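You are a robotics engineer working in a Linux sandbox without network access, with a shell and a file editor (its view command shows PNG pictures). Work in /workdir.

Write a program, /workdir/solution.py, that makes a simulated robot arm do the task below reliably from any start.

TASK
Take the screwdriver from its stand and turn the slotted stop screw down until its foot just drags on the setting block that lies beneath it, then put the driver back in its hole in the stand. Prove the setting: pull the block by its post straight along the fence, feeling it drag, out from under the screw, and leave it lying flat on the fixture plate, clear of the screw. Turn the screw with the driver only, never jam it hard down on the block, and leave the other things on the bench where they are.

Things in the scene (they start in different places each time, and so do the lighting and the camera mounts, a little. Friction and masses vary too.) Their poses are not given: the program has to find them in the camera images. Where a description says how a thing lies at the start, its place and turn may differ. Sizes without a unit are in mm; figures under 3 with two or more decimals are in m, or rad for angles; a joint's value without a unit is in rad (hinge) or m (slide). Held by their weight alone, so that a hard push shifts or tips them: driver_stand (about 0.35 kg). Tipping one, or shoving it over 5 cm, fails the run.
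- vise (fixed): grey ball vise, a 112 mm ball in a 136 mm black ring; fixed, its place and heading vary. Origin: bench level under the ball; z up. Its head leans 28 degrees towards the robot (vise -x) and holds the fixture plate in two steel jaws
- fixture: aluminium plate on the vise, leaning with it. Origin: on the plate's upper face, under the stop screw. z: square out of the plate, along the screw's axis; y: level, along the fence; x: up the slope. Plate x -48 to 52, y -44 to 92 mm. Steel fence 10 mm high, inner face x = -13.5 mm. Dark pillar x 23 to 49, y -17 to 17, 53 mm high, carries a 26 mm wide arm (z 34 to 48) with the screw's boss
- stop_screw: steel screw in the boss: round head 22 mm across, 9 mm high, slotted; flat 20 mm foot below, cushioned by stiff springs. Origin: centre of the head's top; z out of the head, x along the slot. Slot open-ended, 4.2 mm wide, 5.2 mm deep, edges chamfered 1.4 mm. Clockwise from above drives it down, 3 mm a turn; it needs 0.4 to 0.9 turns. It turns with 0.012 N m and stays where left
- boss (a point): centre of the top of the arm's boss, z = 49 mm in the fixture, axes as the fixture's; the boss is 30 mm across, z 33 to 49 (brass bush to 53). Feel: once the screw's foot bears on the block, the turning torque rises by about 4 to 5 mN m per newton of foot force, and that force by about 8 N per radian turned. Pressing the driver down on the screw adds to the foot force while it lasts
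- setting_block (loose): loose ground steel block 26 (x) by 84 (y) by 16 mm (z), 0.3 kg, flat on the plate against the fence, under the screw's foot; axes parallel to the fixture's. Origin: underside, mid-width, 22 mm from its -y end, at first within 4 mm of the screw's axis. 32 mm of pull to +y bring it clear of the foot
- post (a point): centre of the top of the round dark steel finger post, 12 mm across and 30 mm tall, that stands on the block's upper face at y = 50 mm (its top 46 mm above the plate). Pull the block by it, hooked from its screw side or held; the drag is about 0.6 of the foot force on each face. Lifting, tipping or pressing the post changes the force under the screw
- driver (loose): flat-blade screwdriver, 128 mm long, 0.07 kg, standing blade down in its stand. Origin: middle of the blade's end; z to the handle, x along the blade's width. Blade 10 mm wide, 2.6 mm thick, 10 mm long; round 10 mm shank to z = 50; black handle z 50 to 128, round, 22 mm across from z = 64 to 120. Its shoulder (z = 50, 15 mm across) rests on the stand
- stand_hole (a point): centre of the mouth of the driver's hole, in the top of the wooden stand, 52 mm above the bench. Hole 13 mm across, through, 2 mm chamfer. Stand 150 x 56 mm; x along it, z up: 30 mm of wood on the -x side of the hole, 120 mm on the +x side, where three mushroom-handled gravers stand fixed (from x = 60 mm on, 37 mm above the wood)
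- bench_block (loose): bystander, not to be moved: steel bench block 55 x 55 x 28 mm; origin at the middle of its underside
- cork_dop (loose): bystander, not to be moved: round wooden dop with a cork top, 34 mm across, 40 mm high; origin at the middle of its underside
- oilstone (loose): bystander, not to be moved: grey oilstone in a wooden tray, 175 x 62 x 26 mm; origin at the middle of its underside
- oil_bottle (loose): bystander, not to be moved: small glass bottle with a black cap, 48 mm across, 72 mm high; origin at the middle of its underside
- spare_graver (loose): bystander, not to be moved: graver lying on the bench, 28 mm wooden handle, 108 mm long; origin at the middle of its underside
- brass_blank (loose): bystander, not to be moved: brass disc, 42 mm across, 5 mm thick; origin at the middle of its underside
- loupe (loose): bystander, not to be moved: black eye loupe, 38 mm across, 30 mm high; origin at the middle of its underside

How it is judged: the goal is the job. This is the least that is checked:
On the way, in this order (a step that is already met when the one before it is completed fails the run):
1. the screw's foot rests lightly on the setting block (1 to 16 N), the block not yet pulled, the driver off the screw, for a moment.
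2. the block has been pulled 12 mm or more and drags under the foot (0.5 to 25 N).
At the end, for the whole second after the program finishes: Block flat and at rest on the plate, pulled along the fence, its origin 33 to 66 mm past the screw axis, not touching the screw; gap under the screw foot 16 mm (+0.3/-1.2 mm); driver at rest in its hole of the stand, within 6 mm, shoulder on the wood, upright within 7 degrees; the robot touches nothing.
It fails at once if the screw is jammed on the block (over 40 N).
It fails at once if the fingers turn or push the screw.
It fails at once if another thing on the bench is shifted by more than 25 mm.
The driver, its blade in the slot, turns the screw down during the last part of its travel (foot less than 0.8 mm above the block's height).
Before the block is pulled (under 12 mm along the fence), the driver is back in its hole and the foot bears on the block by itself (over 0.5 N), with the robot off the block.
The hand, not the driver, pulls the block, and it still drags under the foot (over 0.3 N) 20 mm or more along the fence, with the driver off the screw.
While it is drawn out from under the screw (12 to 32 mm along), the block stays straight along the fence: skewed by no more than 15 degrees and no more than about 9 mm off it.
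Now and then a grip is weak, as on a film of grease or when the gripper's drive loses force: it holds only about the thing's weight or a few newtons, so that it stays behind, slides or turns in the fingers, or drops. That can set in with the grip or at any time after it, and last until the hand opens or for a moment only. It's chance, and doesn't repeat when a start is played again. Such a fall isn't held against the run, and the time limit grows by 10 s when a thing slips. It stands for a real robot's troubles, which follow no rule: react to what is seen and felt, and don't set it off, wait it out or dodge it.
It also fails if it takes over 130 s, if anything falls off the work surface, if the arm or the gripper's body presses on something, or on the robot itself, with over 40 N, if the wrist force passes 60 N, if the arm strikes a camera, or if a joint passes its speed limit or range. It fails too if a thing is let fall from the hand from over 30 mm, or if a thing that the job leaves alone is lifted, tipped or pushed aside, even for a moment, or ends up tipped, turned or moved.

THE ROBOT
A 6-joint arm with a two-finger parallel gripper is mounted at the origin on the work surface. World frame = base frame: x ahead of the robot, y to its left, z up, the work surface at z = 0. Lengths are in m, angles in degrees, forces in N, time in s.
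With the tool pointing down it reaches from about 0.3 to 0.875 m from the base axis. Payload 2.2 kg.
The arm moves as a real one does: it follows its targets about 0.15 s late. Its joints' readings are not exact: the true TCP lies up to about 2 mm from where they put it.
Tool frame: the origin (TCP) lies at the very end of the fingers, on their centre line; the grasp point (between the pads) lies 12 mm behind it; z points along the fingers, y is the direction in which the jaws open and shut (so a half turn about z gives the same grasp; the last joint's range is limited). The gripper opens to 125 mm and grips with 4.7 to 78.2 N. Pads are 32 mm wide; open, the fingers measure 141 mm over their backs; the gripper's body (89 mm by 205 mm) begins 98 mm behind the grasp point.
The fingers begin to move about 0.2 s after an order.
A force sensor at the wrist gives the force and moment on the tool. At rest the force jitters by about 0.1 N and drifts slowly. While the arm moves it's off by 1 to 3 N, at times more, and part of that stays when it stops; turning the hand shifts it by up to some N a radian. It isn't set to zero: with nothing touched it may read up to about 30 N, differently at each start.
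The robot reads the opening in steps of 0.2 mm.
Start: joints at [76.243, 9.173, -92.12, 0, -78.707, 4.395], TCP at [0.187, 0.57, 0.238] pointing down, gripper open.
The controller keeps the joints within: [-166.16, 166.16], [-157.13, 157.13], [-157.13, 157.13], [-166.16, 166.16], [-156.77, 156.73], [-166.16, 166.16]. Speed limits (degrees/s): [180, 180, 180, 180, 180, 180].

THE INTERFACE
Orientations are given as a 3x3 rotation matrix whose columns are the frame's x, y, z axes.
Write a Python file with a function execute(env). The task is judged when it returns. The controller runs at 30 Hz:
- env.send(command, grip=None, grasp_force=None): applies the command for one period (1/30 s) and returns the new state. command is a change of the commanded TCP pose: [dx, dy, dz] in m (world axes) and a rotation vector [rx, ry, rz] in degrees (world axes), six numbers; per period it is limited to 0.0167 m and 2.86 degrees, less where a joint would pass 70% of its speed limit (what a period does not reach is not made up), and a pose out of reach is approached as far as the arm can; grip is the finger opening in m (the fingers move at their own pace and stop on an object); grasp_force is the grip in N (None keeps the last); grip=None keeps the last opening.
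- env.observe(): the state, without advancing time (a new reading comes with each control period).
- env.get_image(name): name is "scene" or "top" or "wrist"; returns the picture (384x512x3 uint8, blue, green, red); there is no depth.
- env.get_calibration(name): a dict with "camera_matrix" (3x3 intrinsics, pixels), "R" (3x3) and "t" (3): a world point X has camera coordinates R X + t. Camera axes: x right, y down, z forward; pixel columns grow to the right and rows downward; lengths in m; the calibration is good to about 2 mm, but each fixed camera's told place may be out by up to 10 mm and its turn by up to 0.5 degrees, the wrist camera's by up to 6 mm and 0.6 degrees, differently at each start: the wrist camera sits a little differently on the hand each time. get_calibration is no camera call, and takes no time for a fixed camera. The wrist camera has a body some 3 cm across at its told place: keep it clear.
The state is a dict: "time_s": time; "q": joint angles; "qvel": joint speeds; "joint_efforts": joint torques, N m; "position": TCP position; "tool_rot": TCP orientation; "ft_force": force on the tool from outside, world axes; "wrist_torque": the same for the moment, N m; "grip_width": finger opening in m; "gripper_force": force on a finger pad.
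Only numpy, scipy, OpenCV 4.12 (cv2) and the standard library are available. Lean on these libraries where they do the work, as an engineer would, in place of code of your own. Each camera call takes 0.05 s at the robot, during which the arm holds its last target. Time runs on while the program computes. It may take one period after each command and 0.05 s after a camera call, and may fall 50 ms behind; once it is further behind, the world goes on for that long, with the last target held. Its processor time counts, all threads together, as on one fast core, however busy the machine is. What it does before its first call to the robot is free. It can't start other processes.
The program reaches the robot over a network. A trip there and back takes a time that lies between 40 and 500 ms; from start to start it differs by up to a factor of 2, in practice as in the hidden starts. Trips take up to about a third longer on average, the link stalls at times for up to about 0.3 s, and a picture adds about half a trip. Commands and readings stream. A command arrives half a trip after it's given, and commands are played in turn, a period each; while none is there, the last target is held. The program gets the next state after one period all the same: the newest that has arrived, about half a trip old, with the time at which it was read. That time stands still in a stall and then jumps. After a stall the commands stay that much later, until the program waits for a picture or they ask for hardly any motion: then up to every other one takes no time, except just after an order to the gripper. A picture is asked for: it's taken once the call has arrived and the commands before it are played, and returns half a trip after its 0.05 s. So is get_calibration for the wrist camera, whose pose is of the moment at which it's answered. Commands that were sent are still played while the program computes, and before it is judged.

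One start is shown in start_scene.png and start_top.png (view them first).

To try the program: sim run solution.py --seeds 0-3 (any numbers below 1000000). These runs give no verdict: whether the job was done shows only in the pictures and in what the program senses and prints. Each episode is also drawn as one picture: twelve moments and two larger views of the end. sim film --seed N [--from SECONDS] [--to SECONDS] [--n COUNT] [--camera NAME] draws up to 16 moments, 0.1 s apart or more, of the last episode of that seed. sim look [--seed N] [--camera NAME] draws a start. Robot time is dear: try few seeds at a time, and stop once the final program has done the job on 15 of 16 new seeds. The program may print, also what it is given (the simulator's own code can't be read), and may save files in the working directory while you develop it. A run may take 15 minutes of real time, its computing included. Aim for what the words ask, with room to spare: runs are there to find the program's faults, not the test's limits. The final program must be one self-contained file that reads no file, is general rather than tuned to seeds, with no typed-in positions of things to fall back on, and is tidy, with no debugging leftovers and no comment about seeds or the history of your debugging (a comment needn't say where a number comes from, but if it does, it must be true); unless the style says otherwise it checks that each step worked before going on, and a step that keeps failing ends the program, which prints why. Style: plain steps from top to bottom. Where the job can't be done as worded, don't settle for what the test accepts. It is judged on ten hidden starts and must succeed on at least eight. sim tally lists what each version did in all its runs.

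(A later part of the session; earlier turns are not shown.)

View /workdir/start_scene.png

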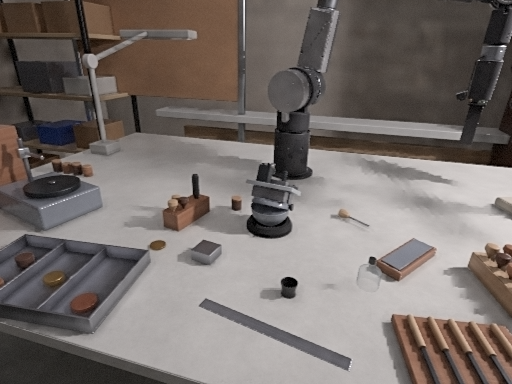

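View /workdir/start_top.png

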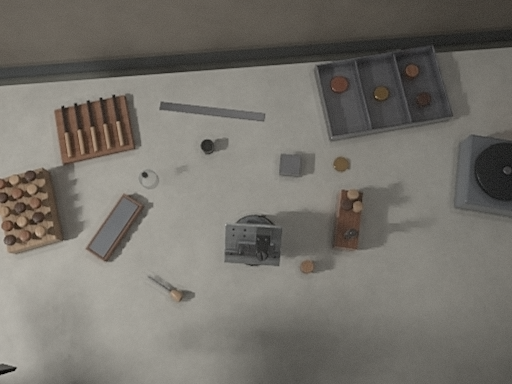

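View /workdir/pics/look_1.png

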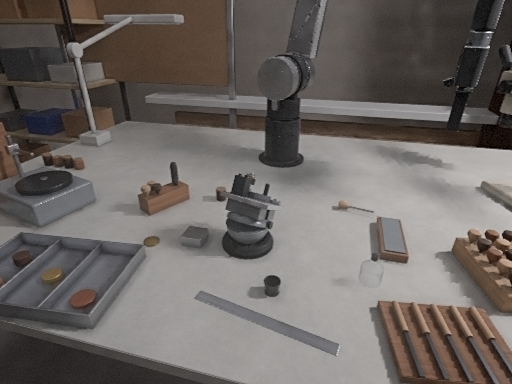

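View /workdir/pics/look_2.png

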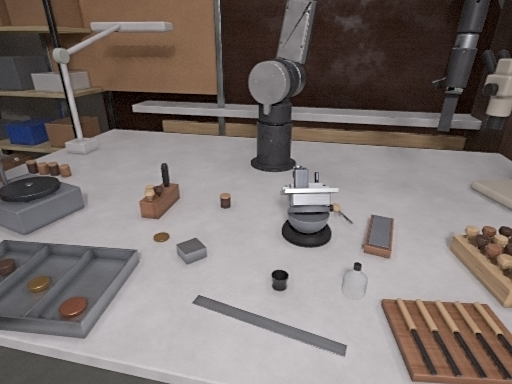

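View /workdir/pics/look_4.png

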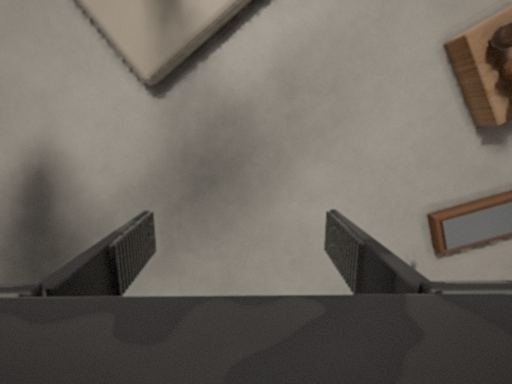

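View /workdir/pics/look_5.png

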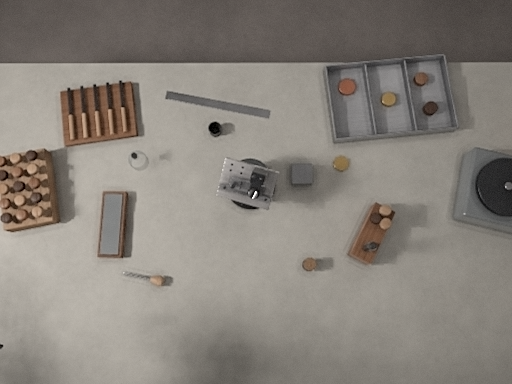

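```bash
cd /workdir; mkdir -p data dev; cat > dev/probe0.py <<'E'
import numpy as np, pickle, time, os
def execute(env):
    np.set_printoptions(precision=4,suppress=True,linewidth=150)
    s=env.observe(); print(s)
    out={'s':s}
    for n in ('scene','top','wrist'):
        out[n]=(env.get_image(n),env.get_calibration(n)); c=out[n][1]
        print(n,env.observe()['time_s'],c['camera_matrix'],c['R'],-np.array(c['R']).T@c['t'])
    c=out['wrist'][1]; R=np.array(s['tool_rot'])
    print('cam in tool',R.T@np.array(c['R']).T, R.T@(-np.array(c['R']).T@c['t']-s['position']))
    k=len([f for f in os.listdir('/workdir/data') if f.startswith('p0_')])
    pickle.dump(out,open('/workdir/data/p0_%d_%d.pkl'%(k,int(abs(s['ft_force'][0])*1000)),'wb'))
E
sim run dev/probe0.py --seeds 0-2; ls data
```

```bash
cd /workdir; for s in $(seq 1 16); do sim look --seed $s --camera top; done | tail -1; python3 -c "
import cv2,numpy as np
im=[cv2.imread('pics/look_%d.png'%i) for i in range(6,22)]
cv2.imwrite('m.png',np.vstack([np.hstack(im[i*4:i*4+4]) for i in range(4)]))"
```

```text
seed 0: ran (3.28 s)
  peaks (forces smoothed over 0.04 s; joint_speed as a share of its limit): {'wrist_N': 0.15, 'joint_speed': 0.0}
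  printed:
    {'time_s': 0.0, 'q': array([ 76.2455,   9.1736, -92.1235,   0.1415, -78.7083,   4.3919]), 'qvel': array([ 0.0965, -0.052 , -0.0893, -0.0271, -0.117 , -0.0202]), 'joint_efforts': array([  0.0157, -44.0202,  33.9636,  -1.8505,   0.0028,   0.0076]), 'position': array([0.1859, 0.5703, 0.2383]), 'tool_rot': array([[ 0.3119,  0.9501, -0.0024],
           [ 0.9501, -0.3119,  0.0005],
           [-0.0003, -0.0024, -1.    ]]), 'ft_force': array([  3.7797,   7.3101, -12.2474]), 'wrist_torque': array([ 0.1833, -0.2298, -0.0796]), 'gripper_force': 0.0, 'grip_width': 0.12509499999999998}
    scene 0.375 [[316.1836   0.     253.1518]
     [  0.     316.1836 195.3725]
     [  0.       0.       1.    ]] [[-0.2504  0.9681  0.0105]
     [ 0.4423  0.124  -0.8883]
     [-0.8612 -0.2178 -0.4592]] [1.2921 0.2076 0.504 ]
    top 0.9167 [[467.5769   0.     256.8335]
     [  0.     467.5769 195.9327]
     [  0.       0.       1.    ]] [[-0.0101 -0.9999  0.0014]
     [-0.9804  0.0097 -0.1967]
     [ 0.1967 -0.0033 -0.9805]] [0.3629 0.0146 1.2451]
    wrist 1.8 [[289.1004   0.     248.4322]
     [  0.     289.1004 193.4905]
     [  0.       0.       1.    ]] [[ 0.9507 -0.3102 -0.0039]
     [-0.3022 -0.929   0.2138]
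     [-0.0699 -0.2021 -0.9769]] [0.2146 0.6318 0.4421]
    cam in tool [[ 0.0018 -0.9769 -0.2135]
     [ 1.      0.0021 -0.001 ]
     [ 0.0014 -0.2135  0.9769]] [ 0.0672  0.0076 -0.2038]
seed 1: ran (3.45 s)
  peaks (forces smoothed over 0.04 s; joint_speed as a share of its limit): {'wrist_N': 0.15, 'joint_speed': 0.0}
  printed:
    {'time_s': 0.0, 'q': array([ 76.2467,   9.1747, -92.1251,   0.1404, -78.7079,   4.3951]), 'qvel': array([ 0.0083,  0.0102, -0.0705,  0.0207,  0.1285,  0.0911]), 'joint_efforts': array([  0.0197, -44.0449,  33.9729,  -1.8477,   0.0236,   0.0176]), 'position': array([0.1859, 0.5703, 0.2383]), 'tool_rot': array([[ 0.3119,  0.9501, -0.0024],
           [ 0.9501, -0.3119,  0.0004],
           [-0.0003, -0.0024, -1.    ]]), 'ft_force': array([ 1.1012, -6.9365, -3.1573]), 'wrist_torque': array([-0.0701,  0.0303, -0.0774]), 'gripper_force': 0.0, 'grip_width': 0.12509499999999998}
    scene 0.4083 [[316.1836   0.     253.1518]
     [  0.     316.1836 195.3725]
     [  0.       0.       1.    ]] [[-0.2126  0.9771  0.01  ]
     [ 0.4208  0.1007 -0.9015]
     [-0.8819 -0.1874 -0.4326]] [1.2966 0.1873 0.4618]
    top 0.9833 [[467.5769   0.     256.8335]
     [  0.     467.5769 195.9327]
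     [  0.       0.       1.    ]] [[-0.041  -0.9991 -0.012 ]
     [-0.9779  0.0426 -0.2047]
     [ 0.205   0.0033 -0.9788]] [0.3404 0.0267 1.263 ]
    wrist 1.975 [[289.1004   0.     248.4322]
     [  0.     289.1004 193.4905]
     [  0.       0.       1.    ]] [[ 0.9507 -0.3102 -0.0039]
     [-0.3022 -0.929   0.2138]
     [-0.0699 -0.2021 -0.9769]] [0.2146 0.6318 0.4421]
    cam in tool [[ 0.0019 -0.9769 -0.2135]
     [ 1.      0.0021 -0.001 ]
     [ 0.0015 -0.2135  0.9769]] [ 0.0673  0.0076 -0.2038]
seed 2: ran (2.68 s)
  peaks (forces smoothed over 0.04 s; joint_speed as a share of its limit): {'wrist_N': 0.15, 'joint_speed': 0.0}
  printed:
    {'time_s': 0.0, 'q': array([ 76.2483,   9.1747, -92.1244,   0.1414, -78.7092,   4.396 ]), 'qvel': array([-0.0076, -0.0695,  0.1196,  0.072 ,  0.0667, -0.114 ]), 'joint_efforts': array([  0.0157, -44.0614,  33.9628,  -1.8508,   0.0045,  -0.0135]), 'position': array([0.1859, 0.5703, 0.2383]), 'tool_rot': array([[ 0.3119,  0.9501, -0.0024],
           [ 0.9501, -0.3119,  0.0004],
           [-0.0003, -0.0024, -1.    ]]), 'ft_force': array([ -0.2822,  -2.6699, -10.5017]), 'wrist_torque': array([ 0.0862,  0.1467, -0.0383]), 'gripper_force': 0.0, 'grip_width': 0.12509499999999998}
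    scene 0.2583 [[316.1836   0.     253.1518]
     [  0.     316.1836 195.3725]
     [  0.       0.       1.    ]] [[-0.2618  0.965  -0.0184]
     [ 0.4374  0.1016 -0.8935]
     [-0.8603 -0.242  -0.4487]] [1.3101 0.217  0.4858]
    top 0.6667 [[467.5769   0.     256.8335]
     [  0.     467.5769 195.9327]
     [  0.       0.       1.    ]] [[-0.1113 -0.9938  0.0011]
     [-0.973   0.1088 -0.2035]
     [ 0.2021 -0.0237 -0.9791]] [0.3553 0.0418 1.2727]
    wrist 1.275 [[289.1004   0.     248.4322]
     [  0.     289.1004 193.4905]
     [  0.       0.       1.    ]] [[ 0.9507 -0.3102 -0.0039]
     [-0.3022 -0.929   0.2138]
     [-0.0699 -0.2021 -0.9769]] [0.2146 0.6318 0.4421]
    cam in tool [[ 0.0018 -0.9769 -0.2135]
     [ 1.      0.0021 -0.001 ]
     [ 0.0015 -0.2135  0.9769]] [ 0.0672  0.0076 -0.2038]
3 run
p0_0_282.pkl
p0_1_3779.pkl
p0_2_1101.pkl
```

```text
picture: /workdir/pics/look_21.png
```

View /workdir/m.png

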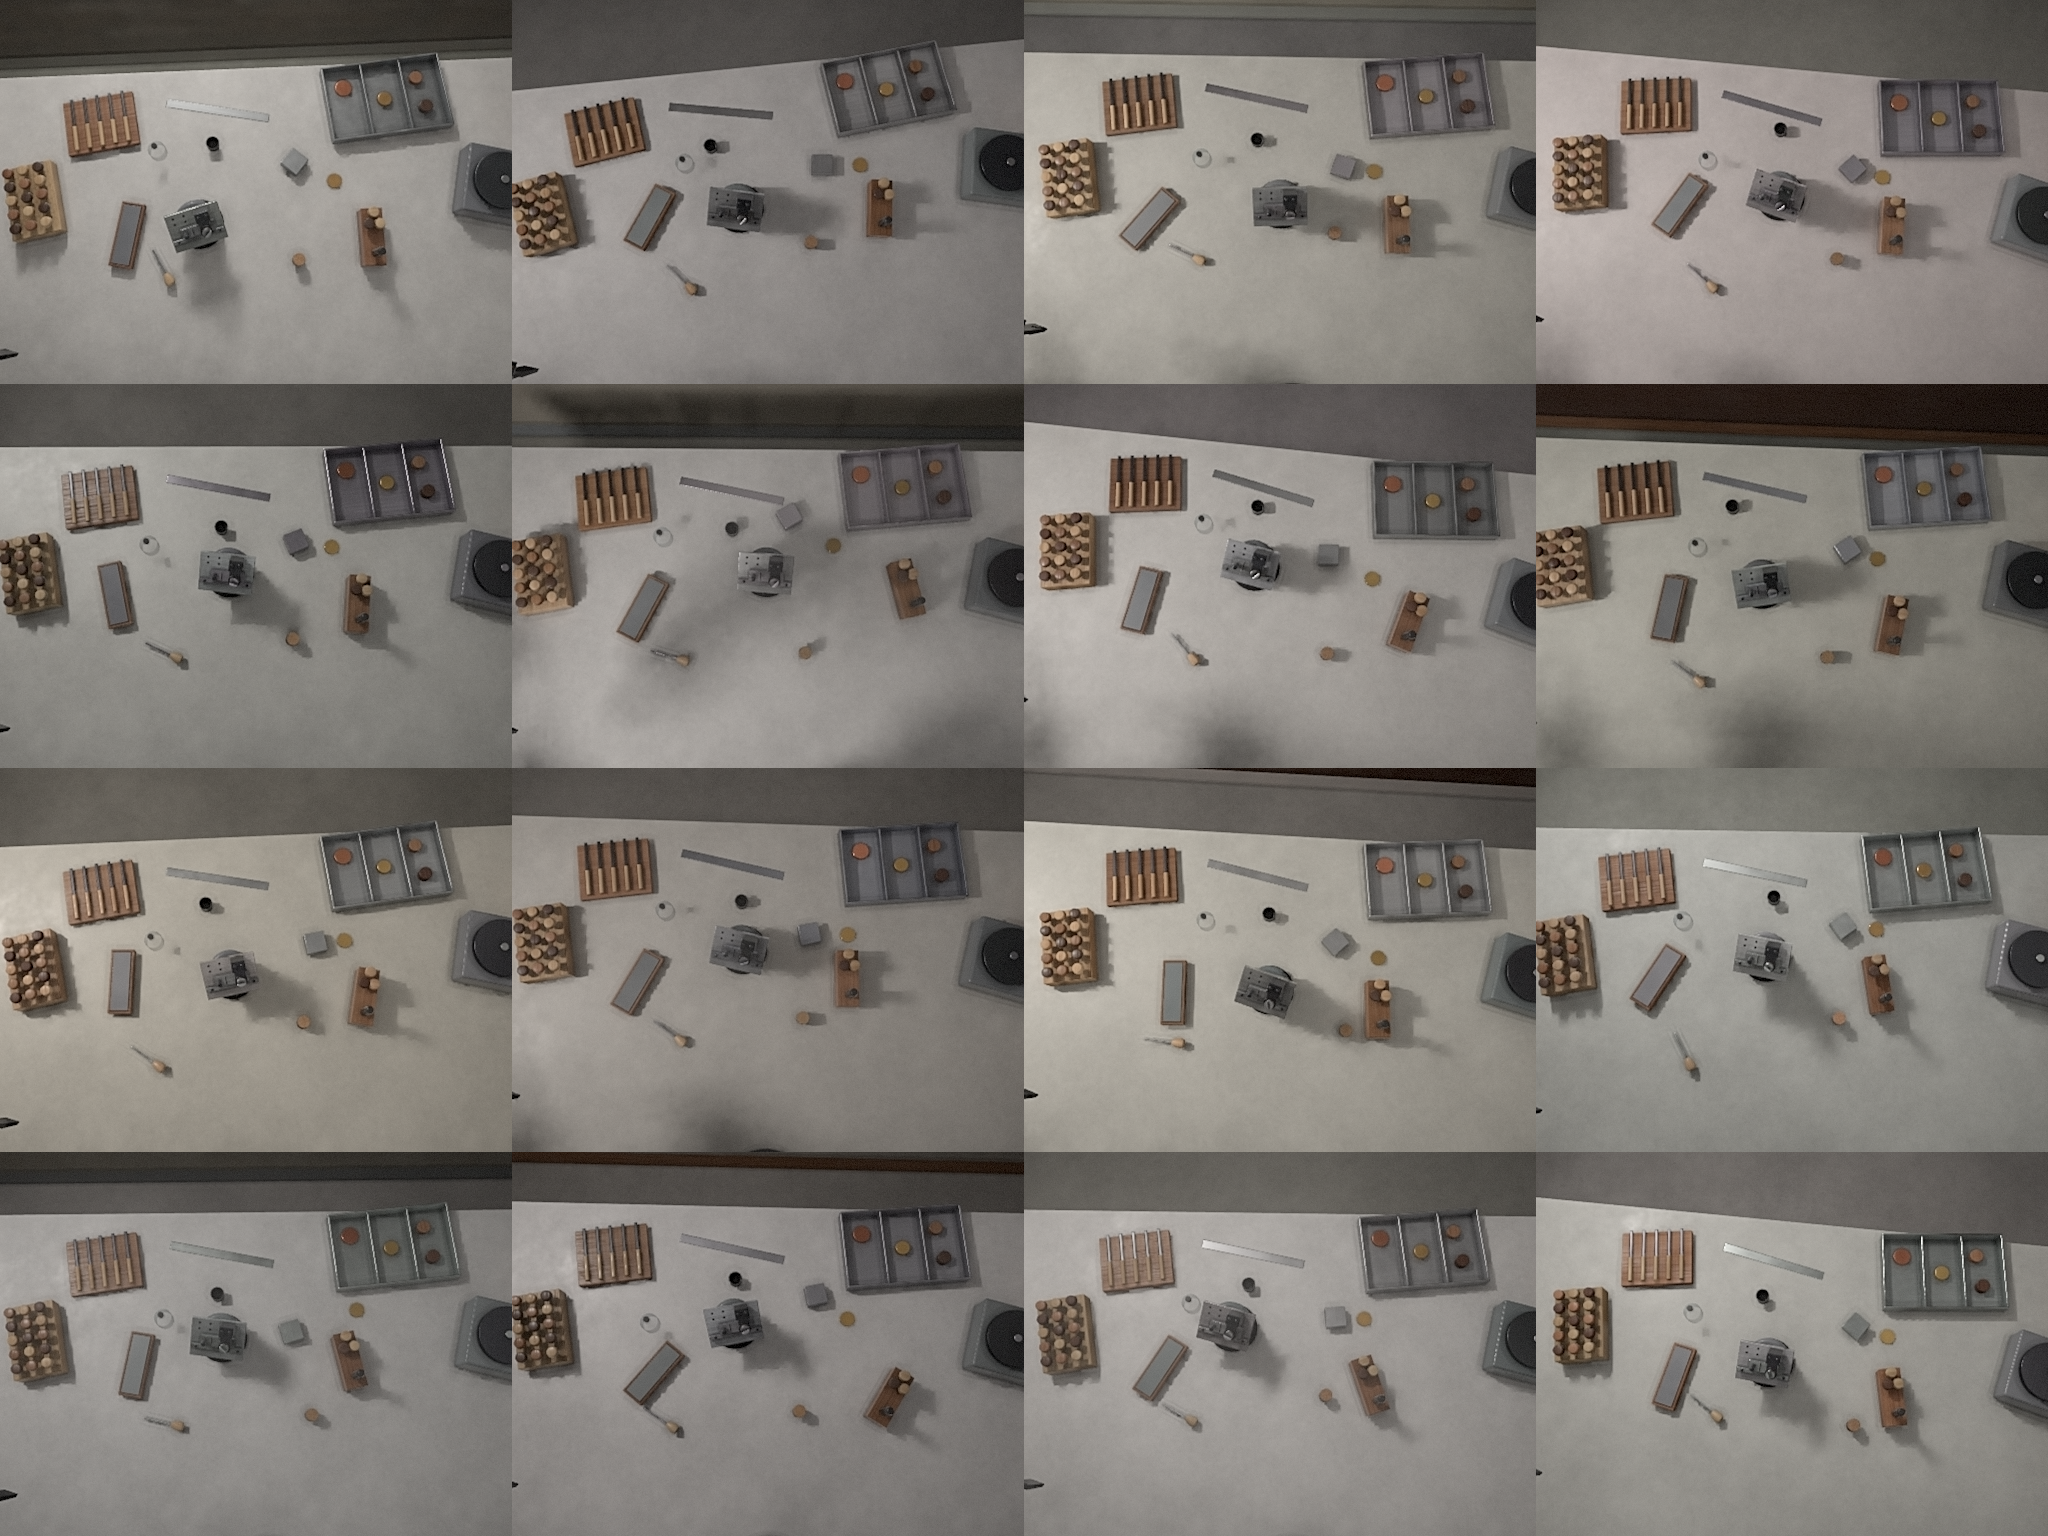

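```bash
cd /workdir; cat > dev/t.py <<'E'
import pickle,numpy as np,cv2
d=pickle.load(open('data/p0_1_3779.pkl','rb'))
im,c=d['top']; K,R,t=[np.array(c[k]) for k in('camera_matrix','R','t')]
def bp(u,v,z):
    o=-R.T@t; r=R.T@np.linalg.solve(K,[u,v,1]); return o+r*(z-o[2])/r[2]
a=cv2.resize(im[140:280,200:410],None,fx=6,fy=6,interpolation=cv2.INTER_CUBIC)
b=cv2.resize(d['scene'][0][140:280,110:320],None,fx=6,fy=6,interpolation=cv2.INTER_CUBIC)
cv2.imwrite('m.png',np.vstack([a,b]))
im2,c2=d['scene']; P1=K@np.c_[R,t]; P2=np.array(c2['camera_matrix'])@np.c_[c2['R'],c2['t']]
for a,b in [((254,195),(246,177)),((376,246),(173,163)),((251,184),(247,240))]:
    X=cv2.triangulatePoints(P1,P2,np.array(a,float),np.array(b,float)); print((X[:3]/X[3]).ravel())
print(bp(220,157,.16),bp(279,170,.16))
E
python3 dev/t.py
```

View /workdir/m.png

```text
[0.58057184 0.01480292 0.17514465]
[ 0.46037933 -0.26740187  0.13841518]
[0.64047177 0.02637129 0.0238429 ]
[0.67700231 0.09864898 0.16      ] [ 0.64334668 -0.04273051  0.16      ]
```

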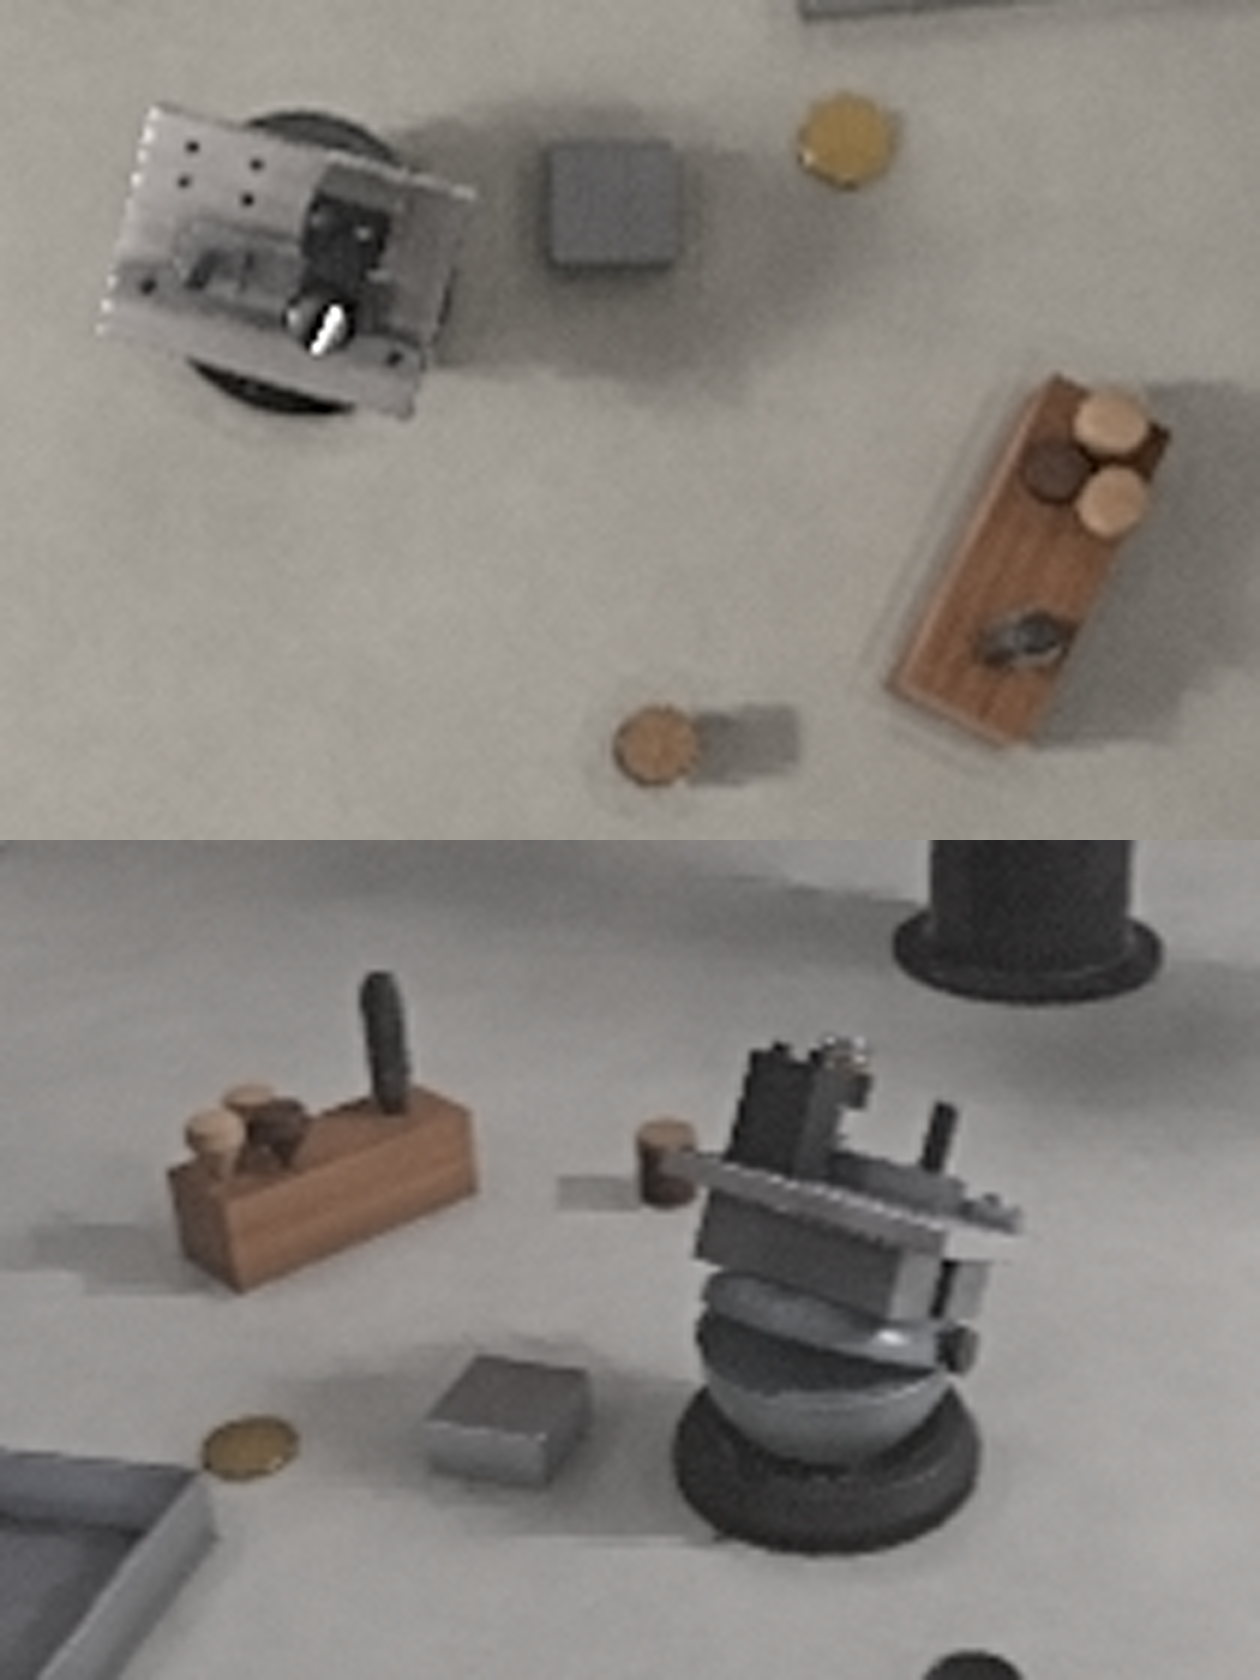

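```bash
cd /workdir; cat > dev/probe1.py <<'E'
import numpy as np, pickle
from scipy.spatial.transform import Rotation as Rot
def rot(ax,deg): return Rot.from_euler(ax,deg,degrees=True).as_matrix()
DOWN=np.diag([1.,-1,-1])
def execute(env):
    s=env.observe(); log=[]; pics=[]
    C={'p':np.array(s['position']),'R':np.array(s['tool_rot'])}
    def step(p,R,**k):
        s=env.send(np.r_[p-C['p'],Rot.from_matrix(R@C['R'].T).as_rotvec(degrees=True)],**k)
        C['p'],C['R']=p,R; log.append((s,p,R)); return s
    def move(p,R,v=.35,w=70):
        p0,R0=C['p'],C['R']; rv=Rot.from_matrix(R@R0.T).as_rotvec()
        T=max(np.linalg.norm(p-p0)/v,np.degrees(np.linalg.norm(rv))/w)*1.2+.25
        n=int(T*30)+1; vel=np.minimum(1,np.minimum(np.arange(1,n+1),np.arange(n,0,-1))/8); u=np.cumsum(vel)/vel.sum()
        for a in u: step(p0+a*(p-p0),Rot.from_rotvec(rv*a).as_matrix()@R0)
    def wait(t,**k):
        for _ in range(int(t*30)): step(C['p'],C['R'],**k)
    def pic(tag,w=.5):
        wait(w); im=env.get_image('wrist'); pics.append(dict(tag=tag,im=im,s=env.observe(),cal=env.get_calibration('wrist'),i=len(log)))
    F=rot('z',-13)@rot('y',-28); head=np.array([.58,.015,.18])
    move(np.array([.45,.3,.32]),rot('z',30)@DOWN)
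    move(head+F[:,2]*.12,F@DOWN); pic('v_far')
    move(head+F[:,2]*.04,F@DOWN); pic('v0'); wait(1)
    for r in (80,155,0,-80,-155):
        move(head+F[:,2]*.04,F@rot('z',r)@DOWN); pic('v%d'%r)
    for r in (-125,-95):
        move(head+F[:,2]*.04,F@rot('z',r)@DOWN,w=20); wait(.7)
    move(head+F[:,2]*.1,F@DOWN)
    h=np.array([.46,-.267,.13])
    move(h+[0,0,.15],rot('z',-25)@DOWN); pic('s_far')
    move(h+[0,0,.03],rot('z',-25)@DOWN); pic('s0')
    move(h+[0,0,.03],rot('z',65)@DOWN); pic('s90')
    wait(1.5,grip=0.022); pic('g22',.1)
    wait(.7,grip=0.0); pic('g0',.1)
    pickle.dump((log,pics),open('/workdir/data/p1.pkl','wb'))
E
sim run dev/probe1.py --seeds 0; cat > dev/t.py <<'E'
import pickle,numpy as np,cv2
log,pics=pickle.load(open('data/p1.pkl','rb'))
im=[p['im'] for p in pics]
for p in pics: print(p['tag'],p['s']['q'].round(1),p['s']['time_s'], (p['s']['position']-log[p['i']-1][1]).round(4))
cv2.imwrite('m.png',np.vstack([np.hstack(im[i*3:i*3+3]) for i in range(4)]))
E
python3 dev/t.py; python3 -c "import matplotlib"
```

View /workdir/m.png

```text
seed 0: ran (44.09 s)
  peaks (forces smoothed over 0.04 s; joint_speed as a share of its limit): {'wrist_N': 2.2, 'joint_speed': 0.35}
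seed 0 drawn, picture: /workdir/pics/film_4_0.png
1 run
v_far [  18.5  -28.1 -126.6  -16.9  -58.3   37.4] 3.6917 [0.001  0.0001 0.0004]
v0 [  15.5  -19.7 -128.5  -17.8  -47.6   37.8] 5.625 [ 0.001  -0.      0.0006]
v80 [  15.4  -19.8 -128.6  -17.8  -47.4  -42.3] 9.6583 [ 0.001  -0.0002  0.0002]
v155 [  15.3  -19.9 -128.6  -17.4  -47.4 -117.6] 12.5583 [ 0.0009 -0.0002  0.0003]
v0 [  15.5  -19.7 -128.5  -17.8  -47.6   37.8] 16.8667 [ 0.001  -0.0001  0.0002]
v-80 [  15.4  -19.6 -128.3  -17.5  -47.7  117.5] 19.8417 [ 0.0009 -0.0002  0.0001]
v-155 [   1.7  -20.2 -126.    -1.2  -46.7  166.1] 22.7917 [ 0.0059 -0.0541  0.0075]
s_far [-25.8   4.1 -93.3  -5.8 -84.1  -3. ] 32.9583 [ 0.0063 -0.0536  0.0076]
s0 [ -25.9    8.  -102.1   -6.1  -71.5   -1.6] 34.9833 [ 0.0061 -0.0545  0.0079]
s90 [ -29.1    1.6 -108.4   -1.3  -64.1  -96.4] 38.15 [ 0.0057 -0.0542  0.0073]
g22 [ -29.2    1.6 -108.4   -1.3  -64.1  -96.4] 40.65 [ 0.0057 -0.0544  0.0073]
g0 [ -29.2    1.6 -108.4   -1.3  -64.1  -96.4] 42.3167 [ 0.0057 -0.0544  0.0073]
Traceback (most recent call last):
  File "<string>", line 1, in <module>
    import matplotlib
ModuleNotFoundError: No module named 'matplotlib'
```

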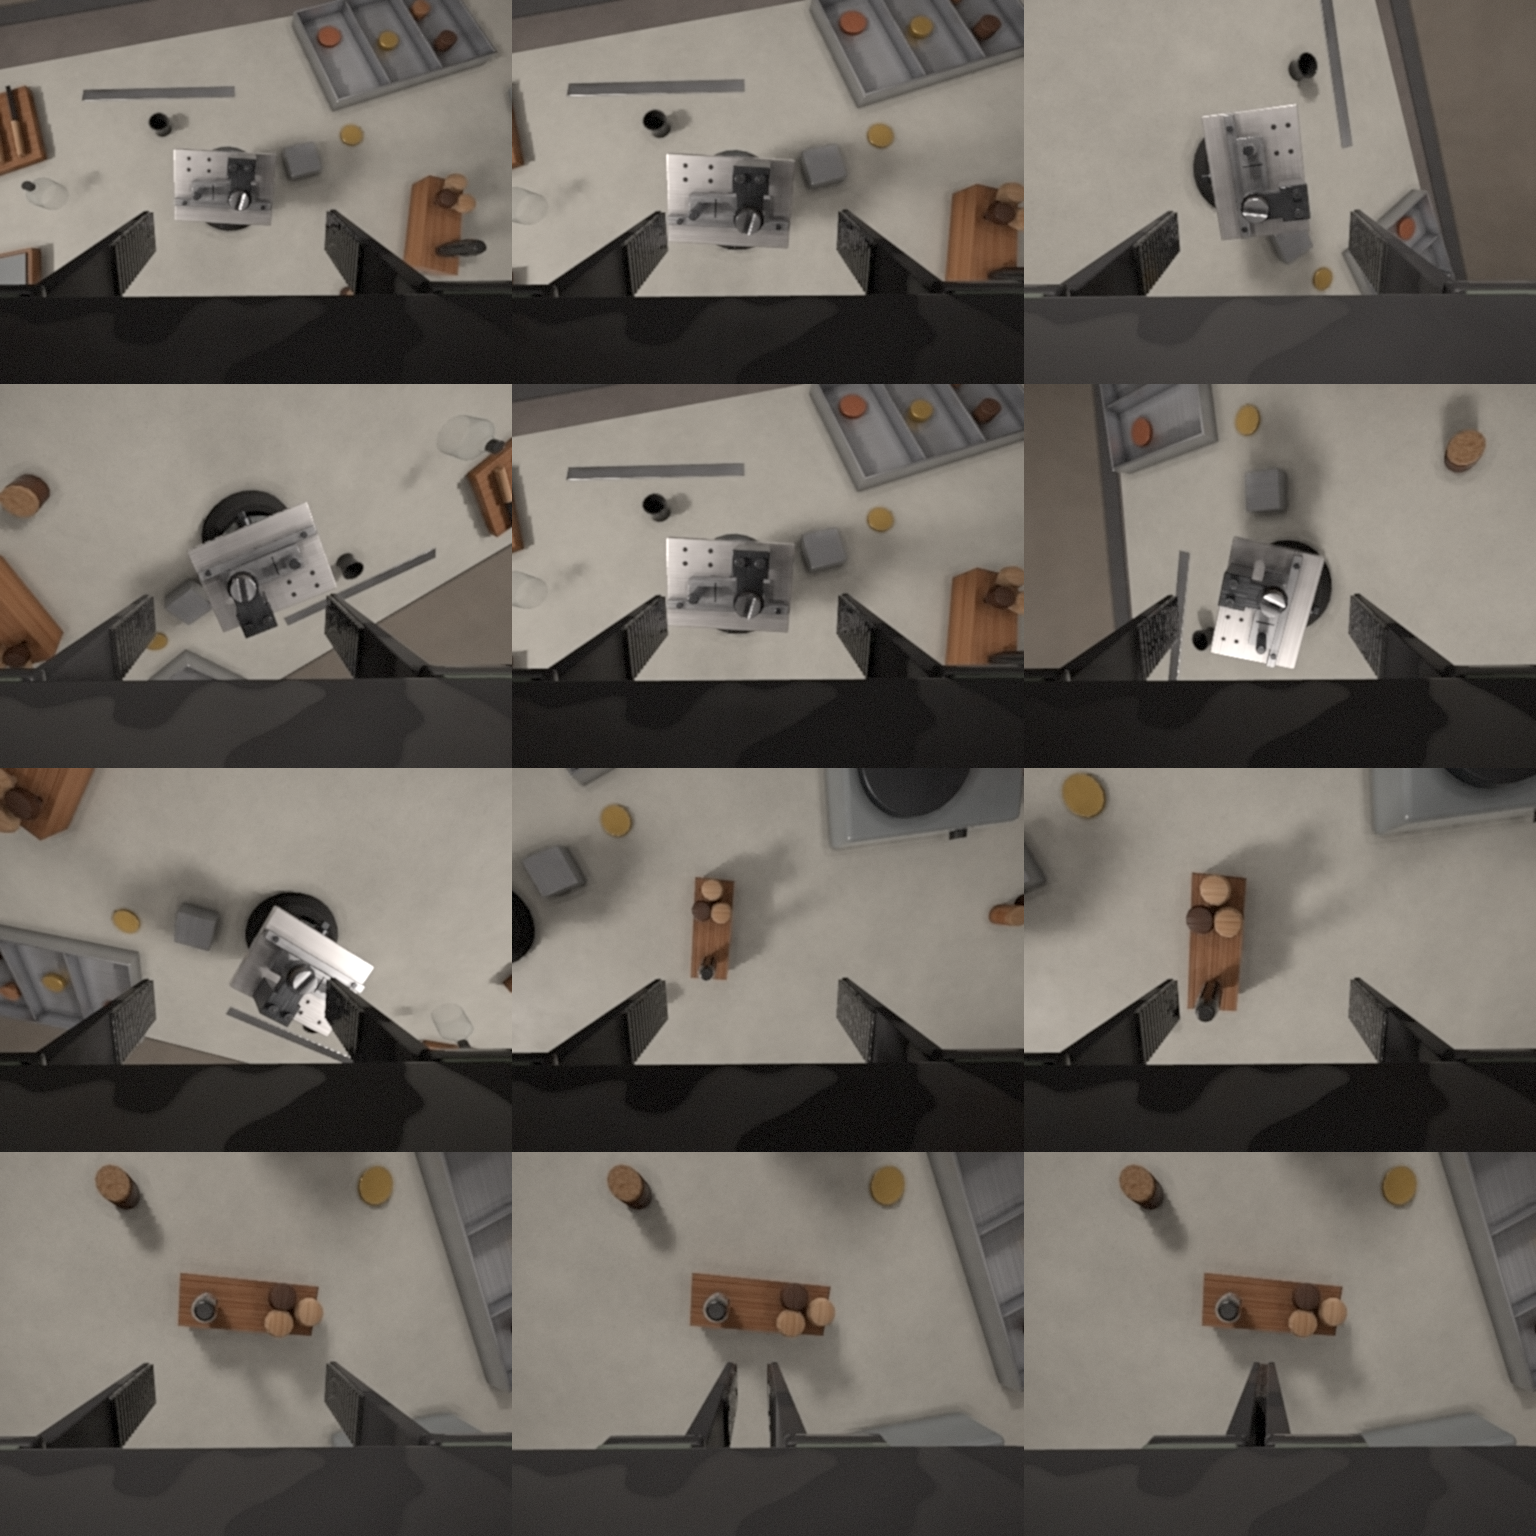

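```bash
cd /workdir; cat > dev/plot.py <<'E'
import numpy as np,cv2
def plot(t,rows,fn='p.png',W=1500,H=190,marks=()):
    cols=[(0,0,220),(0,150,0),(220,0,0),(0,0,0),(200,0,200),(0,160,200)]
    out=[]; t=np.asarray(t)
    for name,y in rows:
        y=np.asarray(y,float).reshape(len(t),-1); im=np.full((H,W,3),255,np.uint8)
        lo,hi=np.nanmin(y),np.nanmax(y); hi+=1e-9
        X=lambda v:(60+(v-t[0])/(t[-1]-t[0])*(W-70)); Y=lambda v:(H-15-(v-lo)/(hi-lo)*(H-25))
        st=10**np.floor(np.log10((hi-lo)/2)); st*=2 if (hi-lo)/st>9 else 1
        for g in np.arange(np.ceil(lo/st)*st,hi,st):
            cv2.line(im,(60,int(Y(g))),(W,int(Y(g))),(225,)*3); cv2.putText(im,'%.4g'%(round(g,9)),(2,int(Y(g))+4),0,.4,(0,0,0))
        for g in np.arange(np.ceil(t[0]),t[-1],max(1,int((t[-1]-t[0])/30))):
            cv2.line(im,(int(X(g)),0),(int(X(g)),H),(225,)*3); cv2.putText(im,'%d'%g,(int(X(g)),H-2),0,.4,(0,0,0))
        for k in range(y.shape[1]): cv2.polylines(im,[np.c_[X(t),Y(y[:,k])].astype(np.int32)],False,cols[k],1,cv2.LINE_AA)
        cv2.putText(im,name,(70,14),0,.5,(0,0,0)); out.append(im)
    cv2.imwrite(fn,np.vstack(out))
E
cat > dev/t.py <<'E'
import pickle,numpy as np,cv2
from plot import plot
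log,pics=pickle.load(open('data/p1.pkl','rb'))
z=lambda i,x,y:cv2.resize(pics[i]['im'][y-75:y+75,x-75:x+75],None,fx=5,fy=5,interpolation=cv2.INTER_CUBIC)
cv2.imwrite('m.png',np.vstack([np.hstack([z(1,218,200),z(2,232,172)]),np.hstack([z(3,262,185),z(5,245,215)]),np.hstack([z(8,190,180),z(10,240,200)])]))
S=[l[0] for l in log]; g=lambda k:np.array([s[k] for s in S]); R=g('tool_rot')
f=g('ft_force');m=g('wrist_torque')
ft=np.einsum('nji,nj->ni',R,f); mt=np.einsum('nji,nj->ni',R,m)
plot(g('time_s'),[('q',g('q')),('f world',f-f[0]),('f tool',ft-ft[0]),('m world',m-m[0]),('m tool',mt-mt[0]),('mz tool',mt[:,2]),('eff6',g('joint_efforts')[:,5]),('w',g('grip_width'))])
t=g('time_s'); k=(t>6.1)&(t<6.9); print(mt[k].std(0),ft[k].std(0),g('joint_efforts')[k].std(0),g('position')[k].std(0))
E
python3 dev/t.py
```

View /workdir/m.png

View /workdir/p.png

```text
[0.00719323 0.00453316 0.00713288] [0.10618381 0.05723003 0.11272122] [0.02107097 0.03125159 0.02325154 0.05144093 0.0543393  0.01507672] [3.10635565e-05 2.22016199e-05 2.10772794e-05]
```

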